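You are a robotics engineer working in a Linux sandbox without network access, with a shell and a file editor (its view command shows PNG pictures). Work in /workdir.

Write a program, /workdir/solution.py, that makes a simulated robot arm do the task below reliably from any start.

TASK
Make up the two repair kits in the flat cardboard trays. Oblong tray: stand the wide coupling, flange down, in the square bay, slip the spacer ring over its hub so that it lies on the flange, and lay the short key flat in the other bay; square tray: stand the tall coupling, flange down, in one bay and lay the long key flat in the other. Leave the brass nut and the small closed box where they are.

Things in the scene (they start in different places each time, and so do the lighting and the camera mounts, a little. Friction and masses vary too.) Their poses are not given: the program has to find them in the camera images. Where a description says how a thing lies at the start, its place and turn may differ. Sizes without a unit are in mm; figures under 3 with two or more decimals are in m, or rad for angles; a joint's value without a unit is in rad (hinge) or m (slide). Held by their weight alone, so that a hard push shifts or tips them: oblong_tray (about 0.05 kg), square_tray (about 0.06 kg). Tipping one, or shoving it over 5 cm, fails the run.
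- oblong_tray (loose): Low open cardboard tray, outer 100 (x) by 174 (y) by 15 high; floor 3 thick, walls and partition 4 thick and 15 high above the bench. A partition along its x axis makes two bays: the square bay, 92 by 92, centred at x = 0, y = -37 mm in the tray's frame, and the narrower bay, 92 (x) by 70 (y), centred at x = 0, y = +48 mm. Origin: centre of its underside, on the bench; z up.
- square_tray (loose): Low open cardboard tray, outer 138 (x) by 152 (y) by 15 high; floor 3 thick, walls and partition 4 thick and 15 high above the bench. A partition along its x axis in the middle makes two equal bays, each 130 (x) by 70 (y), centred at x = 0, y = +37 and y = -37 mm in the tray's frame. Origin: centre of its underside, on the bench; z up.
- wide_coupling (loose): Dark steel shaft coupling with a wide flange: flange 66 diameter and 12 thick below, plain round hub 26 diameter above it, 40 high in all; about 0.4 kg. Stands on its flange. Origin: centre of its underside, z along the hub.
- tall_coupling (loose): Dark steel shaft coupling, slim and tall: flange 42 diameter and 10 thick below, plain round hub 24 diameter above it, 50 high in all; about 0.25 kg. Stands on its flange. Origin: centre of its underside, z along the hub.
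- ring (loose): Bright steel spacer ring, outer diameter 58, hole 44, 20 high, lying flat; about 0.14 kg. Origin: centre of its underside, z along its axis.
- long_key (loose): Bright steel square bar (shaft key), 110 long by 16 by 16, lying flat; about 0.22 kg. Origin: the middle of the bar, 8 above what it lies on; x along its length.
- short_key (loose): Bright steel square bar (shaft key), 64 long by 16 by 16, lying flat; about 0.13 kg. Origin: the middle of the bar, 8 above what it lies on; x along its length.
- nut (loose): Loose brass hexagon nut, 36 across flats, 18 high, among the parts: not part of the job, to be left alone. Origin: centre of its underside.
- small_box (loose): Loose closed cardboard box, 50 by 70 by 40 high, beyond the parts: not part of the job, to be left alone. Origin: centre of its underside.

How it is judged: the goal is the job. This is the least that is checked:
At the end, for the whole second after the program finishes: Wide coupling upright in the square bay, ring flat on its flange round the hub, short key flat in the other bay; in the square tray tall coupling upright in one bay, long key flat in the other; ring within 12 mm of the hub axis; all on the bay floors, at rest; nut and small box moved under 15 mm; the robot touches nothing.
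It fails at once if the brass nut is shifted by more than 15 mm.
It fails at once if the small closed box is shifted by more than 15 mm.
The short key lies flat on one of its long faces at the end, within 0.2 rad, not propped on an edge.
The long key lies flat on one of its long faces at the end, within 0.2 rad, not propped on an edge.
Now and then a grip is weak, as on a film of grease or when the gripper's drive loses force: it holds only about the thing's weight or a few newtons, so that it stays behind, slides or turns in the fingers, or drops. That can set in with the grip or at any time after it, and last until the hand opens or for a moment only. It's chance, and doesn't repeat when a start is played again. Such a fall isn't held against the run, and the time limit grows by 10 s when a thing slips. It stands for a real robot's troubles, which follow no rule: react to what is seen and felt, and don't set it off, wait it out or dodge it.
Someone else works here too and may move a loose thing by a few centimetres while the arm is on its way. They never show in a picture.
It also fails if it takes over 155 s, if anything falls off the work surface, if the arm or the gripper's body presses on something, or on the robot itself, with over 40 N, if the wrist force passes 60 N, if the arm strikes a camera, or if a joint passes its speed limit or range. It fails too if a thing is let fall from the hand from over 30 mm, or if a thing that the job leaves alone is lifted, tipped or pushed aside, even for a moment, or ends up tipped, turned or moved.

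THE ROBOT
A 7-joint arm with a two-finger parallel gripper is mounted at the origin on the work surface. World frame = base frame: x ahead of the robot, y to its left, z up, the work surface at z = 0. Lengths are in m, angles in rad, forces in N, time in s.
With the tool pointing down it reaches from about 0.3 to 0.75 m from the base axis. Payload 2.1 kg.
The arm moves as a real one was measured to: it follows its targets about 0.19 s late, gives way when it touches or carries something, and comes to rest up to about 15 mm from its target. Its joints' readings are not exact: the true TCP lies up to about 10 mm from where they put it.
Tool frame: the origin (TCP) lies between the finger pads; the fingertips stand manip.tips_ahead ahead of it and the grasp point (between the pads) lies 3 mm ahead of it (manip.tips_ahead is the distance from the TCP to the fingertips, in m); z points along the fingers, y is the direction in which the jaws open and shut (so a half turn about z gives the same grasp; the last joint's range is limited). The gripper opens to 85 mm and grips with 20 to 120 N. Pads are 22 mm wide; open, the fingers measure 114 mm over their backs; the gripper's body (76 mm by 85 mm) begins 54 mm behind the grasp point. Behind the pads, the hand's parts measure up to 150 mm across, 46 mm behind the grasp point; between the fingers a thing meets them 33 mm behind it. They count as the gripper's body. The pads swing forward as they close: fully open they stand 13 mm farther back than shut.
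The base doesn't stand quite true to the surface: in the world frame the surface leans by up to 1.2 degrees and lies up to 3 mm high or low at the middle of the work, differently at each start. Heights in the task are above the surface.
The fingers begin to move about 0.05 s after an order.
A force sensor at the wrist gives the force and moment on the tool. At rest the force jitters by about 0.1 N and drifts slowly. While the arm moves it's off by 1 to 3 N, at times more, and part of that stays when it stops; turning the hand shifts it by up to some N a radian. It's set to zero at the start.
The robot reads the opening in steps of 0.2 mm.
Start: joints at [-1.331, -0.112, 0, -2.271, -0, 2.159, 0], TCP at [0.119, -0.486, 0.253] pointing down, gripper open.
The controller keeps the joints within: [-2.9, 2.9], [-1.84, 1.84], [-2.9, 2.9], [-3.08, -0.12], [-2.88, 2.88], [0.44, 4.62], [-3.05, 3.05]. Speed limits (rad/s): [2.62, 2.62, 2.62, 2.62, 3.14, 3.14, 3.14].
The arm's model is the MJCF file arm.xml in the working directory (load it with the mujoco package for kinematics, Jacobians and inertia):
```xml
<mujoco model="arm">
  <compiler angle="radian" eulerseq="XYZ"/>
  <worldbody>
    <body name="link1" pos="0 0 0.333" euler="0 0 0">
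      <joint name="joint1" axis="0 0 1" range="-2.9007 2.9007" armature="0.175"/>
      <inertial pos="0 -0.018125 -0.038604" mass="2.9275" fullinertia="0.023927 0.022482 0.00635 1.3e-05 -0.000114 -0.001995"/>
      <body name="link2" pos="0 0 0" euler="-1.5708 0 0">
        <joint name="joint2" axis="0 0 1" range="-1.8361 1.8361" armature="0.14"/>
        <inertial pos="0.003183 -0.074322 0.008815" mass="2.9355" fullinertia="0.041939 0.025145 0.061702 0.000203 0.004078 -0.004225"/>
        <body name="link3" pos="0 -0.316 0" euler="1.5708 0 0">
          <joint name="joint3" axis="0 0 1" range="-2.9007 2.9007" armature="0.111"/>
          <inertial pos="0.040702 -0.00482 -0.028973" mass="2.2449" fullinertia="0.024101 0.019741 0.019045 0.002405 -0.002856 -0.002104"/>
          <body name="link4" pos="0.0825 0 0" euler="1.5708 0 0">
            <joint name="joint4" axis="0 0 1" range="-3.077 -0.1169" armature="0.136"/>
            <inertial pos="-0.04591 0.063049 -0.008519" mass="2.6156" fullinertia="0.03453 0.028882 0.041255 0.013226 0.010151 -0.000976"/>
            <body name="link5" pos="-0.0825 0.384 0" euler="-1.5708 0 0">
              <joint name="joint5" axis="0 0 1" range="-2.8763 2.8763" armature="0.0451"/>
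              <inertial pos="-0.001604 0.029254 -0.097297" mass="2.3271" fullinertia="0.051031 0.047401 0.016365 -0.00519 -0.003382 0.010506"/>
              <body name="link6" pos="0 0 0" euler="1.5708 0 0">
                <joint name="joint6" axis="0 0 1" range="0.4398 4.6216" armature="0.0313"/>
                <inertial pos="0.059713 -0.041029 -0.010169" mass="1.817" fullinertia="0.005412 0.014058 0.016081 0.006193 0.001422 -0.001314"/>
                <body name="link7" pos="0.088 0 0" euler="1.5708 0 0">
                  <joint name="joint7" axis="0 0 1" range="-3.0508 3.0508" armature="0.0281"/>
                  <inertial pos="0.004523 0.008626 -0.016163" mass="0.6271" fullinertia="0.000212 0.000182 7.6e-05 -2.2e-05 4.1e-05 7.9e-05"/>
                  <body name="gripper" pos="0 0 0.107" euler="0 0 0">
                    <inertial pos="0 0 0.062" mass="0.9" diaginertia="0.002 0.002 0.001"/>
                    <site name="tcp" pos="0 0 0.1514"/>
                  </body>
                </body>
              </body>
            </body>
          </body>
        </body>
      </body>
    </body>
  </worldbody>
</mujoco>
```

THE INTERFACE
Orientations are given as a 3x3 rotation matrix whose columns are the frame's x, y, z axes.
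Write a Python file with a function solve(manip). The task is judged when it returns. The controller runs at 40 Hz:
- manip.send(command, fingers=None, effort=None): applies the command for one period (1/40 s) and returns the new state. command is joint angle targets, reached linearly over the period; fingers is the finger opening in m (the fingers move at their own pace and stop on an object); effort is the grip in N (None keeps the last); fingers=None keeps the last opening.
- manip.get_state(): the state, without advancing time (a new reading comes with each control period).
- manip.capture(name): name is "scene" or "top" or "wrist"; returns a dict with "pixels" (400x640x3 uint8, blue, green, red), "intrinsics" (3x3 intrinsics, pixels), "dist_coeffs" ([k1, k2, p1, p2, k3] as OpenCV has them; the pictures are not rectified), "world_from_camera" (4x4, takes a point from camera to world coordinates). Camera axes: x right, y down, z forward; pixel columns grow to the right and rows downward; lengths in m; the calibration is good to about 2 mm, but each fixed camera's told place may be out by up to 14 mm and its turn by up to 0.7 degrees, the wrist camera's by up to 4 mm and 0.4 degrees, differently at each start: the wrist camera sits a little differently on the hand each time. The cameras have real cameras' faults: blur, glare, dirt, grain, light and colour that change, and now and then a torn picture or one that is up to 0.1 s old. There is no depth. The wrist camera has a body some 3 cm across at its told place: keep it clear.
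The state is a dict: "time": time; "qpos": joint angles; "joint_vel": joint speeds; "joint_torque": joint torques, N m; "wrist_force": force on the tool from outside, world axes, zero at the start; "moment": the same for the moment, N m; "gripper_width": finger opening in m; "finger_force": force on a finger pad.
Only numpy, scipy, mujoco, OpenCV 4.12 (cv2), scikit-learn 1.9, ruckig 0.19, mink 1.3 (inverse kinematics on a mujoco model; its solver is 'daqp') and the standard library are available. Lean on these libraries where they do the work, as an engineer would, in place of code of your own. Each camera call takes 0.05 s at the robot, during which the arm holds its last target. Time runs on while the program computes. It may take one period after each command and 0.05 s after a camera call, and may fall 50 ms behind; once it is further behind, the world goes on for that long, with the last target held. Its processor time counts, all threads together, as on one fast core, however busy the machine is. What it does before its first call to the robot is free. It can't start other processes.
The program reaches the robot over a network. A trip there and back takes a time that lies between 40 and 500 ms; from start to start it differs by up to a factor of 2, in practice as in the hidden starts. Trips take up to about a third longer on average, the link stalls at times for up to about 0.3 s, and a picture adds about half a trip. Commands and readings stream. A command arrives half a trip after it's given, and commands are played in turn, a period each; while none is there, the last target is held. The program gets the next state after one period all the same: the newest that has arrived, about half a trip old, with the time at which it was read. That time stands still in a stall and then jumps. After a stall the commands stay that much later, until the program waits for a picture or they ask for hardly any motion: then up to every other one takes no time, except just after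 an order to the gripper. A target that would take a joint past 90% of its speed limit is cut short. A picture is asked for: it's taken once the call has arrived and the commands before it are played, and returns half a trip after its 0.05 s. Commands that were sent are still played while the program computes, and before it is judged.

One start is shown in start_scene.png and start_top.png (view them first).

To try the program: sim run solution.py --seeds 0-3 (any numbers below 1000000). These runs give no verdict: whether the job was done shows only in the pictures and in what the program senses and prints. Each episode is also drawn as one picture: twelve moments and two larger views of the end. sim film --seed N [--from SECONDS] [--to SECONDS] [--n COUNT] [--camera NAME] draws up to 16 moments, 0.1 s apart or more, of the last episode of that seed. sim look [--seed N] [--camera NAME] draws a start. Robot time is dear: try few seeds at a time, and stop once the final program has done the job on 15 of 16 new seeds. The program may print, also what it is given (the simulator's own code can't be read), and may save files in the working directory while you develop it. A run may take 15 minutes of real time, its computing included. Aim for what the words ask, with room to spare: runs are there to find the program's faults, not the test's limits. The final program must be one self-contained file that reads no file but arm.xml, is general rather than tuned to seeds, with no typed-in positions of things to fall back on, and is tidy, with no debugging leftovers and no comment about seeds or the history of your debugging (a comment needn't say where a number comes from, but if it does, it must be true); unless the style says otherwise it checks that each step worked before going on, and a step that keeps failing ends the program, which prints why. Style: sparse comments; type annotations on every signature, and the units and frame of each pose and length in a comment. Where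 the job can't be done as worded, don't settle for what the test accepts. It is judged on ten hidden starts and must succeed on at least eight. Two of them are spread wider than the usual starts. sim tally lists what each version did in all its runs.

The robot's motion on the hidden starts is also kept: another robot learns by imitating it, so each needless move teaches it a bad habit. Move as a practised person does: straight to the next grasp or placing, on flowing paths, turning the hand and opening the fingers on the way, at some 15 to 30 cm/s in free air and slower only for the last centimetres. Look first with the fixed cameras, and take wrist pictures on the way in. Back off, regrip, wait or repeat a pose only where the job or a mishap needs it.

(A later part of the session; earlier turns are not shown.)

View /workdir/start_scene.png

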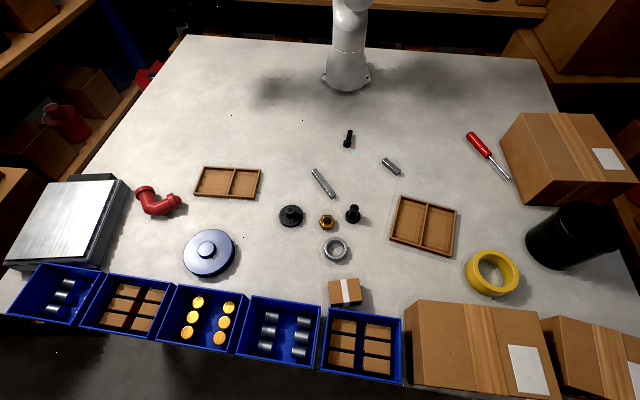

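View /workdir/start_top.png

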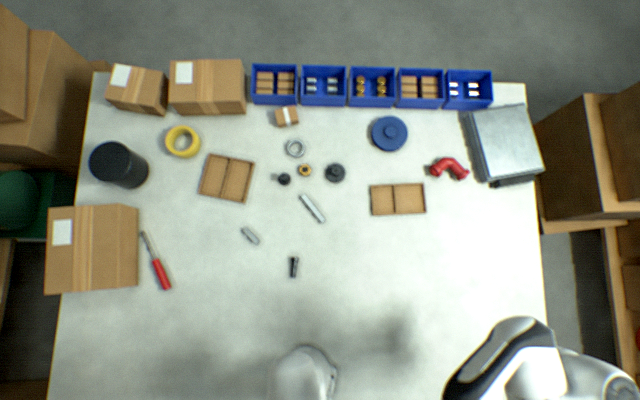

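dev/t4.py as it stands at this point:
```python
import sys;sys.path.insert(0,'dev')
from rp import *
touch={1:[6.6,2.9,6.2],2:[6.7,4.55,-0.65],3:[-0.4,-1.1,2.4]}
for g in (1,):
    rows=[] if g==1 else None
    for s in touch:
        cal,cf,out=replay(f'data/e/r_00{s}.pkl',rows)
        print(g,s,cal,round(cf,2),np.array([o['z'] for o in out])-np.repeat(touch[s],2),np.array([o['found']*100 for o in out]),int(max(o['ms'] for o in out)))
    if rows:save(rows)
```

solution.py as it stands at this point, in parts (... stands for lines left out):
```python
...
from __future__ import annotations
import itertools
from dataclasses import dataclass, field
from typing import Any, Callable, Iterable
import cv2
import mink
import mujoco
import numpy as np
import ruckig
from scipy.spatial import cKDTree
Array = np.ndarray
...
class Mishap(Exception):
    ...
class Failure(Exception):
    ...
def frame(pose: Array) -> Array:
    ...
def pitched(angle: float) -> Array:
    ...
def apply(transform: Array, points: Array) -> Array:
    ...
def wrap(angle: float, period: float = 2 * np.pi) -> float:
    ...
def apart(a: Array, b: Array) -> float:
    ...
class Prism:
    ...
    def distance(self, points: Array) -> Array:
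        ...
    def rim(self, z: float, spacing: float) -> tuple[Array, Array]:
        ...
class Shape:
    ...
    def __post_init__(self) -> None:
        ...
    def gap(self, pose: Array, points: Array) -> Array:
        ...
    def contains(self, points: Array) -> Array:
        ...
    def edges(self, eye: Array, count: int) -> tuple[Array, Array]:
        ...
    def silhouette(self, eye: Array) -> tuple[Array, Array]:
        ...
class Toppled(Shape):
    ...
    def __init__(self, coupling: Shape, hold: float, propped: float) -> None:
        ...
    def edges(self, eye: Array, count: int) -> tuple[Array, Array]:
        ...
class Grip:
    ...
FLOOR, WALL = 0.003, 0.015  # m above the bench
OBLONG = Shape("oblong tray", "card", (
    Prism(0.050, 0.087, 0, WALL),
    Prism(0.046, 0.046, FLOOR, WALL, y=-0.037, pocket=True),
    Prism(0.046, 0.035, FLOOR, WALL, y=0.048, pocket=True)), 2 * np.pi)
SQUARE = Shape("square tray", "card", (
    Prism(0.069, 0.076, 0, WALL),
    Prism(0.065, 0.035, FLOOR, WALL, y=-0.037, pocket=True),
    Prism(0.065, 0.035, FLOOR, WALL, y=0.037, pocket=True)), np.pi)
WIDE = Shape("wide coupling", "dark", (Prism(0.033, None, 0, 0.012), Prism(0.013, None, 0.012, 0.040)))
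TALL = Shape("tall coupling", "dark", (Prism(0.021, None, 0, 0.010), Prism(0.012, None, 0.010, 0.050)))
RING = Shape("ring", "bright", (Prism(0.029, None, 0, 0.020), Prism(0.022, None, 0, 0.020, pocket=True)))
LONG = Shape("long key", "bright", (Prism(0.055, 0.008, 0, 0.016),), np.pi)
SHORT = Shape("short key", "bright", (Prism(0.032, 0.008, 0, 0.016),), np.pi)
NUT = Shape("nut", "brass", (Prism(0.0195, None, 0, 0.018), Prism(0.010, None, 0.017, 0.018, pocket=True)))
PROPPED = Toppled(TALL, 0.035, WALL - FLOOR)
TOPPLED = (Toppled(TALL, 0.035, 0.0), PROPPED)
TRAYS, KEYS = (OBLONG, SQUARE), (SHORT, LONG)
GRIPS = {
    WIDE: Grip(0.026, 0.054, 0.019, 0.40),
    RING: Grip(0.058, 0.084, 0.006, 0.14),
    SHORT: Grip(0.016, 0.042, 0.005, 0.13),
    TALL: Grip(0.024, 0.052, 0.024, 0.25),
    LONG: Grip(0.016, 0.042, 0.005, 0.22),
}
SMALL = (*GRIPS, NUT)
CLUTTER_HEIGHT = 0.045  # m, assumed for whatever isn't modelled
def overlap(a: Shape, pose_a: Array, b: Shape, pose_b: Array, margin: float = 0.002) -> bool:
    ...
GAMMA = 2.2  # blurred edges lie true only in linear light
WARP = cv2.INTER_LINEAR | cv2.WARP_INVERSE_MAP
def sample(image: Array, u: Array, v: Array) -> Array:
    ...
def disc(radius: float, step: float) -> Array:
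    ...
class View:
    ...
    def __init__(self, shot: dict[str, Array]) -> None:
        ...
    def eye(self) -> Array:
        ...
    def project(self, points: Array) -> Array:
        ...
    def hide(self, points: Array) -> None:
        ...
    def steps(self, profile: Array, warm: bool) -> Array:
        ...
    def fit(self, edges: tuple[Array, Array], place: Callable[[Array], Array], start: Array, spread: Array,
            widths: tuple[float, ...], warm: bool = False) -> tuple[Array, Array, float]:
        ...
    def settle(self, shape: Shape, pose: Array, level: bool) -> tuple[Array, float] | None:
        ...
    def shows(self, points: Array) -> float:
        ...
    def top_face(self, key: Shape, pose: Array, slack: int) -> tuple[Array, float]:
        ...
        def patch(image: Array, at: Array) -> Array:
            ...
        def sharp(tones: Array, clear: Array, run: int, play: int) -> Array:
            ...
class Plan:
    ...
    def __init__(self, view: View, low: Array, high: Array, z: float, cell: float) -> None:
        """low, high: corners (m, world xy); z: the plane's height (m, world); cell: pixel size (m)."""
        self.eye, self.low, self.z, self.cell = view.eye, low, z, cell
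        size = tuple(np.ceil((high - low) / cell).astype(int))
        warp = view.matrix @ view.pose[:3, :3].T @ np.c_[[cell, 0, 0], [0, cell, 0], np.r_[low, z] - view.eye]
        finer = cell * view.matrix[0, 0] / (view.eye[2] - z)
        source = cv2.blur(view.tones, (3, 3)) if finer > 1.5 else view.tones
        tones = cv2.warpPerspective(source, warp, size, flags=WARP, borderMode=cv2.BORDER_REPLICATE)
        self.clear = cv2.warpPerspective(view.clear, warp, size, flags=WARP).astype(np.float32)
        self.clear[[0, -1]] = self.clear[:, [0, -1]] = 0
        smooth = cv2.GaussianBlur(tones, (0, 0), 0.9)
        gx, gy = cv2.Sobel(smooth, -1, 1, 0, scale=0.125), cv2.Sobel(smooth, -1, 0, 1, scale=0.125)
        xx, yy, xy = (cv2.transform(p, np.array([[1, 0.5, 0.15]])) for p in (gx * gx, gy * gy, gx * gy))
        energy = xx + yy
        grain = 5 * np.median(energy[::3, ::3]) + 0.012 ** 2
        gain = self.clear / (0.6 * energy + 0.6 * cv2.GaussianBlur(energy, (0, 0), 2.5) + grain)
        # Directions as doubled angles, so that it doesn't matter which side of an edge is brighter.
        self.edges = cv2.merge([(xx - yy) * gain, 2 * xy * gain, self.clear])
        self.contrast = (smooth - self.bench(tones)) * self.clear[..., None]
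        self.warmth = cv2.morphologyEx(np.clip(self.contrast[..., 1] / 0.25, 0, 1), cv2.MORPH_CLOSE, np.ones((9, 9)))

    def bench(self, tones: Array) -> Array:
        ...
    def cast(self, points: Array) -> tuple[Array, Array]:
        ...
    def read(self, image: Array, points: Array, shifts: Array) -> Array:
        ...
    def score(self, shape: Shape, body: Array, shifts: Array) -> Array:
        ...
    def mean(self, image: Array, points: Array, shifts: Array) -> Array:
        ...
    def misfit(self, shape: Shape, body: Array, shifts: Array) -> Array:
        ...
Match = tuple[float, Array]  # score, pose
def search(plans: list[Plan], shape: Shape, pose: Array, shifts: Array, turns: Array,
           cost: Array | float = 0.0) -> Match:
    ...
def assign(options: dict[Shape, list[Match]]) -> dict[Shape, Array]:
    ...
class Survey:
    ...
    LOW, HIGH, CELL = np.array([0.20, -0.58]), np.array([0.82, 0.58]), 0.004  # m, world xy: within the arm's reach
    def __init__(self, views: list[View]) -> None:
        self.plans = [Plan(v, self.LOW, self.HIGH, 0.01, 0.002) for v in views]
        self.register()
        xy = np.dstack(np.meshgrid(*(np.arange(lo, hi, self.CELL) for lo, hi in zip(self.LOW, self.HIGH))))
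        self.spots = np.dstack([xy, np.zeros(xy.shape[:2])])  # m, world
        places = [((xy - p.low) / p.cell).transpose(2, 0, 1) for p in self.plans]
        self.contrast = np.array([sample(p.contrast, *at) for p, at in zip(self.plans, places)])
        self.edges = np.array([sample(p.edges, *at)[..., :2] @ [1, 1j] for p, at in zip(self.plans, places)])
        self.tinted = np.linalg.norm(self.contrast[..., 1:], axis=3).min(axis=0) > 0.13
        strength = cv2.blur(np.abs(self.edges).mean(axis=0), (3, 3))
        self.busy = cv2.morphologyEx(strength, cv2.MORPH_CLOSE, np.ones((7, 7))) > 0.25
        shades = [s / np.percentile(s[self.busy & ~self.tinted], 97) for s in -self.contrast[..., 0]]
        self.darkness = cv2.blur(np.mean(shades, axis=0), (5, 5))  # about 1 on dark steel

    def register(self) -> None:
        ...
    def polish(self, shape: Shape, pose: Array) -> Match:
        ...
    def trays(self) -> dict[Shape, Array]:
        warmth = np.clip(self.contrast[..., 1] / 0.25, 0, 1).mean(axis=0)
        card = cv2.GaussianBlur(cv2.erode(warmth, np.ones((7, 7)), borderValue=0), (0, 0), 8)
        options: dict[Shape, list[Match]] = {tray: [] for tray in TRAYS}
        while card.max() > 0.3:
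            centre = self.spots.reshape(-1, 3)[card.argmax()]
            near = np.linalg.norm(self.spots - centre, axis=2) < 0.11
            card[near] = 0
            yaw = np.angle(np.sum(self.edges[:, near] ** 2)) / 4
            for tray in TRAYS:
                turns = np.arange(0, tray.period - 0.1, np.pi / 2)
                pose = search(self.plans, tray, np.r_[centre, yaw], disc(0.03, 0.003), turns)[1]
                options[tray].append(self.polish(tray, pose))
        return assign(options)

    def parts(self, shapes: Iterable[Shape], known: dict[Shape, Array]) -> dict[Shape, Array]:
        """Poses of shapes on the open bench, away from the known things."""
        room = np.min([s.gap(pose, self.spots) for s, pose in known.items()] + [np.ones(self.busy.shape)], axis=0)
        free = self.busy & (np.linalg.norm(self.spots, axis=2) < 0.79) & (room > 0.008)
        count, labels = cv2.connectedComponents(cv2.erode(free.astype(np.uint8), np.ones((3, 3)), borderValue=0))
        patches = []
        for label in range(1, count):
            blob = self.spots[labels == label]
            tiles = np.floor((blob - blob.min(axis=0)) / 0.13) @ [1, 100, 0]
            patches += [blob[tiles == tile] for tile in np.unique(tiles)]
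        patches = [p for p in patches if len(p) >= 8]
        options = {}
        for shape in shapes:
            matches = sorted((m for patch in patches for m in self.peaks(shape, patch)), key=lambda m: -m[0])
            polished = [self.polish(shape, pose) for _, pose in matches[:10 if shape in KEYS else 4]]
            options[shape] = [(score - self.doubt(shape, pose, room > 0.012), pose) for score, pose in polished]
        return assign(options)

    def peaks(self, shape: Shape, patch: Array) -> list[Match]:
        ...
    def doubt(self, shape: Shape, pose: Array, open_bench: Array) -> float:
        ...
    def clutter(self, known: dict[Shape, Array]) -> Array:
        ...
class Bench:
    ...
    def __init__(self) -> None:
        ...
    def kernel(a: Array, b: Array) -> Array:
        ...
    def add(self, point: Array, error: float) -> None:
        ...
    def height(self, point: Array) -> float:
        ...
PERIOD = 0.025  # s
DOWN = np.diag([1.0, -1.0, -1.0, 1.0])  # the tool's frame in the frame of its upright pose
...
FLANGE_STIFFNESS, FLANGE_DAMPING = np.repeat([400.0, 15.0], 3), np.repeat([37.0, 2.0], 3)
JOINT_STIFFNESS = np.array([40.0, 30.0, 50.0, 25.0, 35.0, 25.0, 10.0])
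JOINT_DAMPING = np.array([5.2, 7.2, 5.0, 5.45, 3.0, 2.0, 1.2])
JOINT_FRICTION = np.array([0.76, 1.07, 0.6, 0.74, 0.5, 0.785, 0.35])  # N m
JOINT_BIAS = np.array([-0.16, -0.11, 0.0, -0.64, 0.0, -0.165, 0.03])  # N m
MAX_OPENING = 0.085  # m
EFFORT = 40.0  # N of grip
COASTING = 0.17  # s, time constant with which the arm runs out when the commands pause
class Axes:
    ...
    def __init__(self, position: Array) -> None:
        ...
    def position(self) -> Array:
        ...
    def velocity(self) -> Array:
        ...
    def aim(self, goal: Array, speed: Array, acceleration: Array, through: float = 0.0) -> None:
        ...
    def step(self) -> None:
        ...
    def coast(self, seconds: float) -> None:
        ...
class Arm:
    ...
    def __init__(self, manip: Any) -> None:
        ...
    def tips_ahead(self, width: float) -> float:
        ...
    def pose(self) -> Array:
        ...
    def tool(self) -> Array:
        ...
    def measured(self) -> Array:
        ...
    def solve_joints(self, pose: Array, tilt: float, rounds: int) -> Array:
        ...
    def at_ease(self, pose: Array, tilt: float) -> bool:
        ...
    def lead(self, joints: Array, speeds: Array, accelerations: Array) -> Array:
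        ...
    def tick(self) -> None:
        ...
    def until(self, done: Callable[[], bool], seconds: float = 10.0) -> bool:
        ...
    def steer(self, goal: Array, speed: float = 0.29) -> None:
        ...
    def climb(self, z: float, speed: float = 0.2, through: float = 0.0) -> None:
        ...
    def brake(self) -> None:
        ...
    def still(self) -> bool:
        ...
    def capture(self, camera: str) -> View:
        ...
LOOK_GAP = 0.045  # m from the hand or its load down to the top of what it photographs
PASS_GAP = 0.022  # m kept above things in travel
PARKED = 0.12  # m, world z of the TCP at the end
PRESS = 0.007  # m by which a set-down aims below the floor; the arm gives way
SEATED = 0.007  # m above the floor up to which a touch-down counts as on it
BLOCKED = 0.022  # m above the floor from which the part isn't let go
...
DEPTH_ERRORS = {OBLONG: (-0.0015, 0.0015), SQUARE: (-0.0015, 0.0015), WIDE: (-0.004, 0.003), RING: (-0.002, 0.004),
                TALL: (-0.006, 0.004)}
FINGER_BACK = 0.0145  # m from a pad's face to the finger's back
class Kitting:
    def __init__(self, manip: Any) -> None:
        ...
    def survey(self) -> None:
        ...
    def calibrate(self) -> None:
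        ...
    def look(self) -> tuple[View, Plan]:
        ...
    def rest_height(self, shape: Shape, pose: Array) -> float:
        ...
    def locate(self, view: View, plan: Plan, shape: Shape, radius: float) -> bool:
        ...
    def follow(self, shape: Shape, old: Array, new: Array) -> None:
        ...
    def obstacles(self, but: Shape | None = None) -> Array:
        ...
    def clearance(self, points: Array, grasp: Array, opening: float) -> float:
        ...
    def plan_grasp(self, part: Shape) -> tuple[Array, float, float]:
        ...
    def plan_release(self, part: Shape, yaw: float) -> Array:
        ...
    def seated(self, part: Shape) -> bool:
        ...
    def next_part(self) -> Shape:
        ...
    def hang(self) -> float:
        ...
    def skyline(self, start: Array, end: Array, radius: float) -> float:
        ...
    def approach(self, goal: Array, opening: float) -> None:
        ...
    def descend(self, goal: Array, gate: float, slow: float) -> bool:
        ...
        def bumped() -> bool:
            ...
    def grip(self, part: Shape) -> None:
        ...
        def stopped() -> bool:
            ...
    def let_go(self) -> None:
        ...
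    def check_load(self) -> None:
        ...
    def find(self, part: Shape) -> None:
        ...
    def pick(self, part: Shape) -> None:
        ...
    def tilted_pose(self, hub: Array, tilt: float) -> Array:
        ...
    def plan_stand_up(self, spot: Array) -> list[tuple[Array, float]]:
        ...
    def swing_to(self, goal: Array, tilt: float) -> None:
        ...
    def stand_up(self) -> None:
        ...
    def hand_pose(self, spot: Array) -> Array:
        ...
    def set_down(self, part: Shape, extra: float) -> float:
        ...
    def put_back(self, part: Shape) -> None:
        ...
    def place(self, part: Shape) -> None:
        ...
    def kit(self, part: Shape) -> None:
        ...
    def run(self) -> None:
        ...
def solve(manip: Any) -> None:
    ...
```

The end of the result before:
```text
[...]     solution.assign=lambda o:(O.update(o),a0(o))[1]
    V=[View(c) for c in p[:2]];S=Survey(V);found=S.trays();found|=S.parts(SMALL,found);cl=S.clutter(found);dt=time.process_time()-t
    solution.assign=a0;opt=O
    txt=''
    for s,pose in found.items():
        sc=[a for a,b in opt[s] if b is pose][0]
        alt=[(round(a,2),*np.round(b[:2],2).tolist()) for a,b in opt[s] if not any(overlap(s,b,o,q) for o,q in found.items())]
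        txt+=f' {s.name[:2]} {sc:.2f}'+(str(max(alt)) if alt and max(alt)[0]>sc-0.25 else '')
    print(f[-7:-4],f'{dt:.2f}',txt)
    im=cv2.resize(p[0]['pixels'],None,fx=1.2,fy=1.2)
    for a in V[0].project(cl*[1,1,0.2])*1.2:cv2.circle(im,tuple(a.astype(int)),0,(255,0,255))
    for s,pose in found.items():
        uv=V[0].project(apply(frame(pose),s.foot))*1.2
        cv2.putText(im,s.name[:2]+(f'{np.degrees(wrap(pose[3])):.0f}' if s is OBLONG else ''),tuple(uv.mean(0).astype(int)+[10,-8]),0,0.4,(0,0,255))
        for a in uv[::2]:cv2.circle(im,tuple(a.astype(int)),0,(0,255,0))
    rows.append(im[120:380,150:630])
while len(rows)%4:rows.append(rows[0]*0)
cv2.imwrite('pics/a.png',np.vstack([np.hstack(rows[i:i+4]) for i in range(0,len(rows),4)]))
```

```bash
cd /workdir && cat > dev/t3.py <<'E'
import sys,pickle,glob,time;sys.path.insert(0,'.')
from solution import *
import solution
np.set_printoptions(precision=0,suppress=True)
a0=solution.assign
for f in sorted(sum((glob.glob(a) for a in sys.argv[1:]),[])):
    p=pickle.load(open(f,'rb'))
    if isinstance(p,tuple):p=p[1]
    p=[c for c in p if c['name']!='wrist'];O={}
    solution.assign=lambda o:(O.update(o),a0(o))[1]
    S=Survey([View(c) for c in p[:2]]);found=S.trays()
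    print(f[-9:-4],*[f"| {s.name[:2]} "+' '.join(('*' if b is found.get(s) else '')+f"{a:.2f}@{b[0]*100:.0f},{b[1]*100:.0f},{np.degrees(wrap(b[3])):.0f}" for a,b in sorted(O[s],key=lambda m:-m[0])) for s in TRAYS])
ims=[np.hstack([np.clip(128+200*q.contrast[...,1],0,255),np.clip(300*np.linalg.norm(q.edges[...,:2],axis=2),0,255)]) for q in S.plans]
cv2.imwrite('pics/a.png',cv2.resize(np.hstack(ims),None,fx=1.5,fy=1.5))
E
export OMP_NUM_THREADS=1; python dev/t3.py 'data/f_*' 'data/r_1*'
```

View /workdir/pics/a.png

```text
f_000 | ob *0.47@47,32,-20 0.20@46,-23,9 0.08@33,59,101 0.02@41,59,-85 | sq *0.75@48,-22,9 0.05@41,61,95 0.05@31,60,10 -0.03@46,34,-20
f_001 | ob *0.94@44,-31,18 0.28@33,58,96 0.24@40,59,-84 0.15@44,38,176 | sq *0.94@42,37,-4 0.22@32,60,97 0.19@41,61,96 0.18@42,-30,18
f_002 | ob *0.78@41,32,-16 0.12@47,-37,-17 0.01@59,55,165 -0.18@70,40,6 -0.21@42,57,-175 -0.27@30,55,-166 | sq *0.85@45,-36,-17 0.08@39,33,-16 -0.16@41,56,4 -0.16@59,54,-19 -0.22@32,54,15 -0.22@71,38,4
f_003 | ob *0.98@49,-17,3 0.14@41,36,166 0.10@81,53,-5 0.09@32,57,99 -0.03@81,30,2 -0.05@43,60,9 -0.07@56,54,120 -0.22@66,35,1 | sq *0.85@43,35,-13 0.16@50,-15,3 0.09@84,51,85 0.08@31,58,100 -0.00@41,60,8 -0.10@83,32,92 -0.14@56,56,117 -0.19@70,33,91
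f_004 | ob *0.74@52,18,-17 0.17@52,-26,-13 0.15@33,58,99 0.05@82,36,-177 -0.00@82,49,-3 -0.12@39,58,-77 -0.15@56,-42,-2 | sq *0.77@54,-25,-13 0.13@30,60,9 0.03@50,17,-17 0.00@85,37,92 -0.03@84,52,87 -0.05@41,61,102 -0.27@58,-47,88
f_005 | ob *0.84@54,-32,-9 0.07@59,19,-18 0.04@41,58,-86 -0.01@34,58,-83 | sq *0.66@57,21,-18 0.08@56,-31,-9 -0.01@33,60,97 -0.01@42,60,3
f_006 | ob *0.79@50,22,-4 0.12@32,57,101 0.10@62,-28,-6 0.02@39,58,-80 -0.09@77,38,-87 | sq *0.70@60,-27,-6 0.10@30,59,101 0.07@48,21,-4 0.04@41,61,10 -0.28@76,41,2
f_007 | ob *0.83@48,-28,-10 0.18@81,27,92 0.09@56,39,-167 -0.13@76,36,-85 -0.19@69,36,100 -0.25@60,-52,178 | sq *0.65@54,38,13 0.12@47,-26,-11 0.03@80,29,92 -0.22@75,38,92 -0.23@70,36,100 -0.29@64,-49,89
f_008 | ob *0.98@57,23,11 0.21@33,57,96 0.20@48,-24,175 0.18@40,57,-83 -0.20@76,34,93 -0.22@59,-44,-17 | sq *0.92@50,-25,-5 0.25@31,59,6 0.16@42,60,7 0.13@56,21,11 -0.22@72,35,3 -0.28@57,-46,-16
f_009 | ob *0.78@59,-22,11 0.09@54,36,16 0.01@34,58,98 -0.02@41,59,-86 | sq *0.69@52,37,16 0.15@57,-21,11 0.04@31,60,9 -0.03@43,56,5
f_010 | ob *0.71@52,37,-15 0.17@40,60,-85 0.15@49,-27,15 0.14@33,59,-84 | sq *0.91@47,-26,14 0.16@31,61,8 0.07@41,61,95 0.01@50,37,-16
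f_011 | ob *0.62@49,31,-18 0.14@31,56,-83 0.09@47,-18,-15 0.00@85,53,87 -0.13@44,58,-76 -0.13@73,38,94 -0.27@54,-45,9 | sq *0.69@45,-17,-16 0.19@29,59,7 0.01@84,54,86 0.01@47,31,-18 -0.13@40,60,14 -0.28@72,37,93 -0.30@56,-50,103
f_012 | ob *0.92@42,-36,-13 0.21@33,57,98 0.16@52,36,165 0.05@40,58,100 | sq *0.95@54,35,-15 0.18@31,59,8 0.12@44,-36,-13 0.03@41,60,11
f_013 | ob *0.83@52,-29,-9 0.13@41,25,-20 0.03@40,59,-87 -0.04@32,59,97 | sq *0.70@40,27,-20 0.12@51,-27,-10 0.04@42,61,3 -0.03@31,60,98
f_014 | ob *0.75@55,-27,14 0.11@59,28,-171 0.07@32,58,103 0.01@38,59,100 -0.05@82,50,1 -0.09@82,36,3 | sq *0.79@58,26,9 0.09@29,60,13 0.07@57,-25,15 -0.01@39,61,100 -0.06@84,52,91 -0.12@85,39,94
f_015 | ob *0.82@52,29,-18 0.20@39,59,98 0.15@32,58,100 0.14@35,-36,-6 | sq *0.94@37,-35,-6 0.20@30,60,10 0.18@41,61,98 0.13@50,28,-18
f_016 | ob *0.86@42,-40,-5 0.18@33,57,96 0.15@40,58,95 0.12@47,27,-167 | sq *0.85@45,25,13 0.18@31,60,6 0.15@42,61,6 0.07@44,-39,-5
f_017 | ob *0.87@44,23,-5 0.18@55,-26,-175 0.13@32,59,100 0.12@39,60,-84 | sq *0.98@57,-27,5 0.11@29,61,12 0.09@42,22,-5 -0.01@42,58,6
f_018 | ob *0.78@51,-26,-17 0.15@46,30,-177 0.14@33,58,99 -0.02@46,59,101 -0.14@70,35,-81 | sq *0.86@48,29,3 0.13@31,60,9 -0.01@53,-27,-17 -0.10@43,60,103 -0.19@71,37,98
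f_019 | ob *0.93@42,-32,-17 0.16@43,34,-178 0.15@32,58,102 -0.19@63,-40,-35 | sq *0.92@41,34,2 0.13@30,60,13 0.12@44,-32,-17 -0.30@63,-45,55
f_020 | ob *0.57@56,-30,0 -0.00@33,27,-160 -0.14@58,-53,-23 -0.15@32,57,97 -0.18@44,58,-86 -0.20@74,36,-88 -0.29@22,46,115 -0.33@25,36,111 | sq *0.51@35,27,20 0.05@55,-29,0 -0.12@42,60,2 -0.13@30,59,6 -0.21@71,33,2 -0.25@57,-51,-23 -0.34@23,48,112 -0.40@28,32,23
f_021 | ob *0.80@41,36,-17 0.14@32,58,101 0.11@38,-18,165 | sq *0.71@40,-20,-15 0.17@30,61,11 0.11@43,37,-17
f_022 | ob *0.82@54,-33,6 0.19@32,58,96 0.12@50,29,13 0.07@39,58,-84 -0.13@83,51,84 -0.13@79,26,-178 -0.15@84,35,-175 | sq *0.84@48,29,13 0.16@31,59,96 0.09@52,-32,6 0.03@82,53,85 -0.00@40,60,96 -0.17@82,25,94 -0.18@85,38,93
f_023 | ob *0.72@39,18,-16 0.18@56,-37,-12 0.09@32,57,99 0.01@40,58,-81 -0.10@80,41,-176 -0.15@80,34,3 | sq *0.75@54,-35,-12 0.13@30,59,10 0.05@37,20,-16 -0.02@41,60,9 -0.07@83,43,94 -0.14@83,31,95
r_103 | ob *0.93@55,-22,14 0.15@32,58,99 0.13@51,31,6 0.08@40,58,99 -0.08@74,30,-89 | sq *0.79@52,32,6 0.16@53,-21,14 0.11@30,60,9 0.06@41,60,99 -0.22@71,31,2
r_110 | ob *14.63@84,39,1 14.37@84,51,-0 0.82@39,-30,-0 0.19@16,55,18 0.14@51,31,-172 0.08@32,57,98 -0.03@41,61,12 -0.09@75,26,-89 -0.21@57,-41,16 | sq *0.91@53,30,8 0.09@41,-29,-0 0.07@30,59,8 -0.00@40,60,10 -0.05@84,54,90 -0.06@22,57,104 -0.11@83,40,0 -0.19@75,28,92 -0.30@56,-43,17
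[ WARN:0@4.394] global loadsave.cpp:1063 imwrite_ Unsupported depth image for selected encoder is fallbacked to CV_8U.
```

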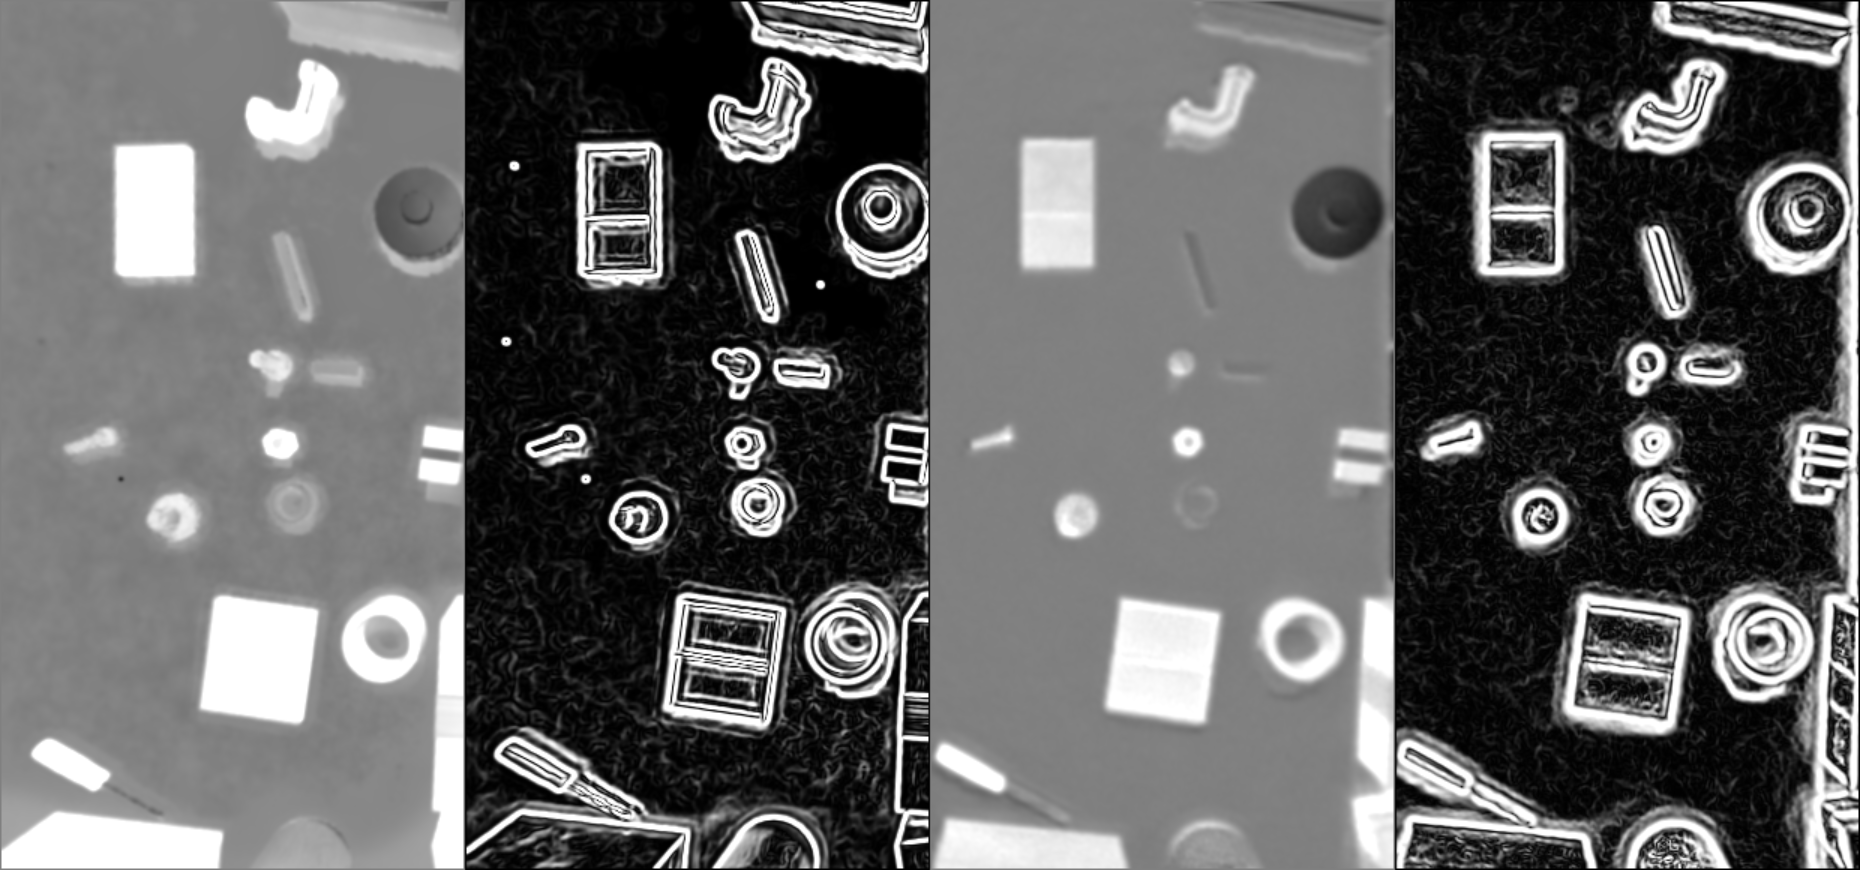

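```bash
cd /workdir && cat > /tmp/e11.py <<'E'
exec(open('dev/ed.py').read())
rep("""        self.warmth = cv2.morphologyEx(np.clip(self.contrast[..., 1] / 0.25, 0, 1), cv2.MORPH_CLOSE, np.ones((9, 9)))
""","""        warmth = np.clip(self.contrast[..., 1] / 0.25, 0, 1)
        self.warmth = cv2.morphologyEx(warmth, cv2.MORPH_CLOSE, np.ones((9, 9))) * self.clear
""")
rep("""        options: dict[Shape, list[Match]] = {tray: [] for tray in TRAYS}
""","""        card *= self.reachable
        options: dict[Shape, list[Match]] = {tray: [] for tray in TRAYS}
""")
rep("""        places = [((xy""","""        self.reachable = np.linalg.norm(xy, axis=2) < 0.79
        places = [((xy""")
rep("self.busy & (np.linalg.norm(self.spots, axis=2) < 0.79) & (room","self.busy & self.reachable & (room")
done()
E
export OMP_NUM_THREADS=1; python dev/rp.py tray data/r_00[3-8].pkl data/r_103.pkl | sed 's/ [0-9]*ms//g' > /tmp/before; python /tmp/e11.py; python dev/rp.py tray data/r_00[3-8].pkl data/r_103.pkl | sed 's/ [0-9]*ms//g'> /tmp/after; cat /tmp/before /tmp/after
cat > dev/t4.py <<'E'
import sys,pickle,glob;sys.path.insert(0,'.')
from solution import *
import solution
a0=solution.assign
for f in sorted(sum((glob.glob(a) for a in sys.argv[1:]),[])):
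    p=pickle.load(open(f,'rb'))
    if isinstance(p,tuple):p=p[1]
    p=[c for c in p if c['name']!='wrist'];O={}
    solution.assign=lambda o:(O.update(o),a0(o))[1]
    S=Survey([View(c) for c in p[:2]]);found=S.trays();o=found[OBLONG]
    print(f[-9:-4],[np.round(sorted([a for a,b in O[s]])[::-1][:2],2).tolist() for s in TRAYS],'flip %.2f %.2f'%(S.polish(OBLONG,o)[0],S.polish(OBLONG,o+[0,0,0,np.pi])[0]),'coarse %.2f %.2f'%tuple(search(S.plans,OBLONG,o+[.001,.001,0,t],disc(.03,.003),np.zeros(1))[0] for t in(0,np.pi)),'sq90 %.2f'%S.polish(SQUARE,found[SQUARE]+[0,0,0,np.pi/2])[0],round(np.degrees(wrap(o[3]))))
E
python dev/t4.py 'data/f_*' 'data/r_1*'; ls dev
```

```text
data/r_003.pkl [-1.5 -1.1  1.4] 0.74 | oblo 1 s0.94 f0.70 z-1.4 | oblo 1 s0.96 f0.74 z-2.5 | oblo 1 s1.01 f0.68 z-0.1 | squa 1 s0.89 f0.63 z1.2 | squa 1 s0.94 f0.61 z1.1
data/r_004.pkl [-1.1 -1.1 -3.2] 0.71 | oblo 1 s1.09 f0.71 z5.4 | oblo 1 s1.08 f0.64 z4.1 | oblo 1 s1.03 f0.67 z6.5 | squa 1 s1.05 f0.74 z5.8 | squa 1 s1.01 f0.73 z8.6
data/r_005.pkl [ 1.0 -0.2 -2.1] 0.75 | oblo 1 s1.07 f0.78 z-2.8 | oblo 1 s1.10 f0.78 z-2.9 | oblo 1 s1.09 f0.74 z-1.3 | squa 1 s0.96 f0.76 z6.7 | squa 1 s1.01 f0.74 z7.6
data/r_006.pkl [-1.9  0.0  2.5] 0.67 | oblo 1 s0.99 f0.69 z5.9 | oblo 1 s1.03 f0.72 z7.4 | oblo 1 s1.02 f0.67 z7.9 | squa 1 s1.02 f0.72 z3.7 | squa 1 s1.07 f0.73 z6.4
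data/r_007.pkl [-1.8 -2.2  0.9] 0.73 | oblo 1 s0.76 f0.69 z-0.8 | oblo 1 s0.94 f0.73 z-0.1 | oblo 1 s0.97 f0.66 z0.1 | squa 1 s0.92 f0.73 z9.3 | squa 1 s1.05 f0.61 z11.8
data/r_008.pkl [-2.8 -2.6  0.7] 0.69 | oblo 1 s1.02 f0.76 z2.8 | oblo 1 s1.04 f0.74 z2.4 | oblo 1 s0.98 f0.67 z3.5 | squa 1 s0.99 f0.73 z2.9 | squa 1 s1.01 f0.72 z4.6
data/r_103.pkl [-3.6  0.5 -0.3] 0.71 | oblo 1 s1.01 f0.73 z-0.4 | oblo 1 s0.97 f0.76 z0.5 | oblo 1 s1.05 f0.69 z2.3 | squa 1 s1.04 f0.67 z1.9 | squa 1 s1.01 f0.65 z1.4
data/r_003.pkl [-1.5 -1.1  1.4] 0.74 | oblo 1 s0.94 f0.70 z-1.4 | oblo 1 s0.96 f0.74 z-2.5 | oblo 1 s1.01 f0.68 z-0.1 | squa 1 s0.89 f0.63 z1.2 | squa 1 s0.94 f0.61 z1.1
data/r_004.pkl [-1.1 -1.1 -3.2] 0.71 | oblo 1 s1.09 f0.71 z5.4 | oblo 1 s1.08 f0.64 z4.1 | oblo 1 s1.03 f0.67 z6.5 | squa 1 s1.05 f0.74 z5.8 | squa 1 s1.01 f0.73 z8.6
data/r_005.pkl [ 1.0 -0.2 -2.1] 0.75 | oblo 1 s1.07 f0.78 z-2.8 | oblo 1 s1.10 f0.78 z-2.9 | oblo 1 s1.09 f0.74 z-1.3 | squa 1 s0.96 f0.76 z6.7 | squa 1 s1.01 f0.74 z7.6
data/r_006.pkl [-1.9  0.0  2.5] 0.67 | oblo 1 s0.99 f0.69 z5.9 | oblo 1 s1.03 f0.72 z7.4 | oblo 1 s1.02 f0.67 z7.9 | squa 1 s1.02 f0.72 z3.7 | squa 1 s1.07 f0.73 z6.4
data/r_007.pkl [-1.8 -2.2  0.9] 0.73 | oblo 1 s0.76 f0.69 z-0.8 | oblo 1 s0.94 f0.73 z-0.1 | oblo 1 s0.97 f0.66 z0.1 | squa 1 s0.92 f0.73 z9.3 | squa 1 s1.05 f0.61 z11.8
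data/r_008.pkl [-2.8 -2.6  0.7] 0.69 | oblo 1 s1.02 f0.76 z2.8 | oblo 1 s1.04 f0.74 z2.4 | oblo 1 s0.98 f0.67 z3.5 | squa 1 s0.99 f0.73 z2.9 | squa 1 s1.01 f0.72 z4.6
data/r_103.pkl [-3.6  0.5 -0.3] 0.71 | oblo 1 s1.01 f0.73 z-0.4 | oblo 1 s0.97 f0.76 z0.5 | oblo 1 s1.05 f0.69 z2.3 | squa 1 s1.04 f0.67 z1.9 | squa 1 s1.01 f0.65 z1.4
f_000 [[0.47, 0.2], [0.75, 0.02]] flip 0.49 0.40 coarse 0.33 0.27 sq90 0.25 -20
f_001 [[0.94, 0.2], [0.94, 0.18]] flip 0.94 0.87 coarse 0.91 0.84 sq90 0.22 18
f_002 [[0.78, 0.12], [0.85, 0.08]] flip 0.76 0.66 coarse 0.47 0.39 sq90 0.17 -16
f_003 [[0.98, 0.14], [0.85, 0.16]] flip 0.98 0.87 coarse 0.87 0.77 sq90 0.20 3
f_004 [[0.74, 0.17], [0.77, 0.03]] flip 0.76 0.74 coarse 0.57 0.54 sq90 0.23 -17
f_005 [[0.84, 0.07], [0.66, 0.08]] flip 0.85 0.75 coarse 0.62 0.54 sq90 0.18 -9
f_006 [[0.79, 0.1], [0.7, 0.09]] flip 0.79 0.73 coarse 0.67 0.62 sq90 0.18 -4
f_007 [[0.83, 0.09], [0.65, 0.12]] flip 0.81 0.73 coarse 0.70 0.60 sq90 0.31 -10
f_008 [[0.98, 0.2], [0.92, 0.19]] flip 0.96 0.91 coarse 0.84 0.78 sq90 0.25 11
f_009 [[0.78, 0.09], [0.69, 0.15]] flip 0.80 0.70 coarse 0.76 0.66 sq90 0.12 11
f_010 [[0.71, 0.15], [0.91, 0.08]] flip 0.72 0.63 coarse 0.55 0.47 sq90 0.27 -15
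f_011 [[0.62, 0.11], [0.69, 0.13]] flip 0.60 0.55 coarse 0.59 0.53 sq90 0.14 -18
f_012 [[0.92, 0.17], [0.95, 0.16]] flip 0.93 0.82 coarse 0.79 0.66 sq90 0.21 -13
f_013 [[0.83, 0.13], [0.7, 0.12]] flip 0.82 0.75 coarse 0.79 0.72 sq90 0.14 -9
f_014 [[0.75, 0.11], [0.79, 0.07]] flip 0.75 0.67 coarse 0.62 0.53 sq90 0.23 14
f_015 [[0.82, 0.17], [0.94, 0.13]] flip 0.80 0.74 coarse 0.66 0.60 sq90 0.25 -18
f_016 [[0.86, 0.15], [0.85, 0.14]] flip 0.86 0.77 coarse 0.62 0.53 sq90 0.20 -5
f_017 [[0.87, 0.18], [0.98, 0.09]] flip 0.87 0.78 coarse 0.58 0.50 sq90 0.27 -5
f_018 [[0.78, 0.15], [0.86, 0.11]] flip 0.78 0.71 coarse 0.73 0.64 sq90 0.24 -17
f_019 [[0.93, 0.16], [0.92, 0.12]] flip 0.96 0.84 coarse 0.81 0.70 sq90 0.26 -17
f_020 [[0.57, -0.0], [0.51, 0.05]] flip 0.63 0.56 coarse 0.54 0.45 sq90 0.09 0
f_021 [[0.8, 0.11], [0.71, 0.11]] flip 0.79 0.72 coarse 0.63 0.55 sq90 0.21 -17
f_022 [[0.82, 0.14], [0.84, 0.13]] flip 0.83 0.76 coarse 0.70 0.63 sq90 0.28 6
f_023 [[0.72, 0.18], [0.75, 0.09]] flip 0.76 0.70 coarse 0.67 0.60 sq90 0.27 -16
r_103 [[0.93, 0.13], [0.79, 0.16]] flip 0.92 0.85 coarse 0.84 0.77 sq90 0.26 14
r_110 [[0.82, 0.14], [0.91, 0.09]] flip 0.81 0.74 coarse 0.69 0.63 sq90 0.15 0
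d1.py
d2.py
dbg.py
drop.py
drop2.py
ed.py
ends.py
exp1.py
exp2.py
fin.py
go.sh
hook.py
k.py
off.py
ov.py
ov2.py
ov3.py
plot.py
pre_tidy.py
probe0.py
probe1.py
probe2.py
ren.py
rp.py
short.py
t1.py
t2.py
t3.py
t4.py
t5.py
t6.py
tr.py
v1.py
v2.py
vis.py
```

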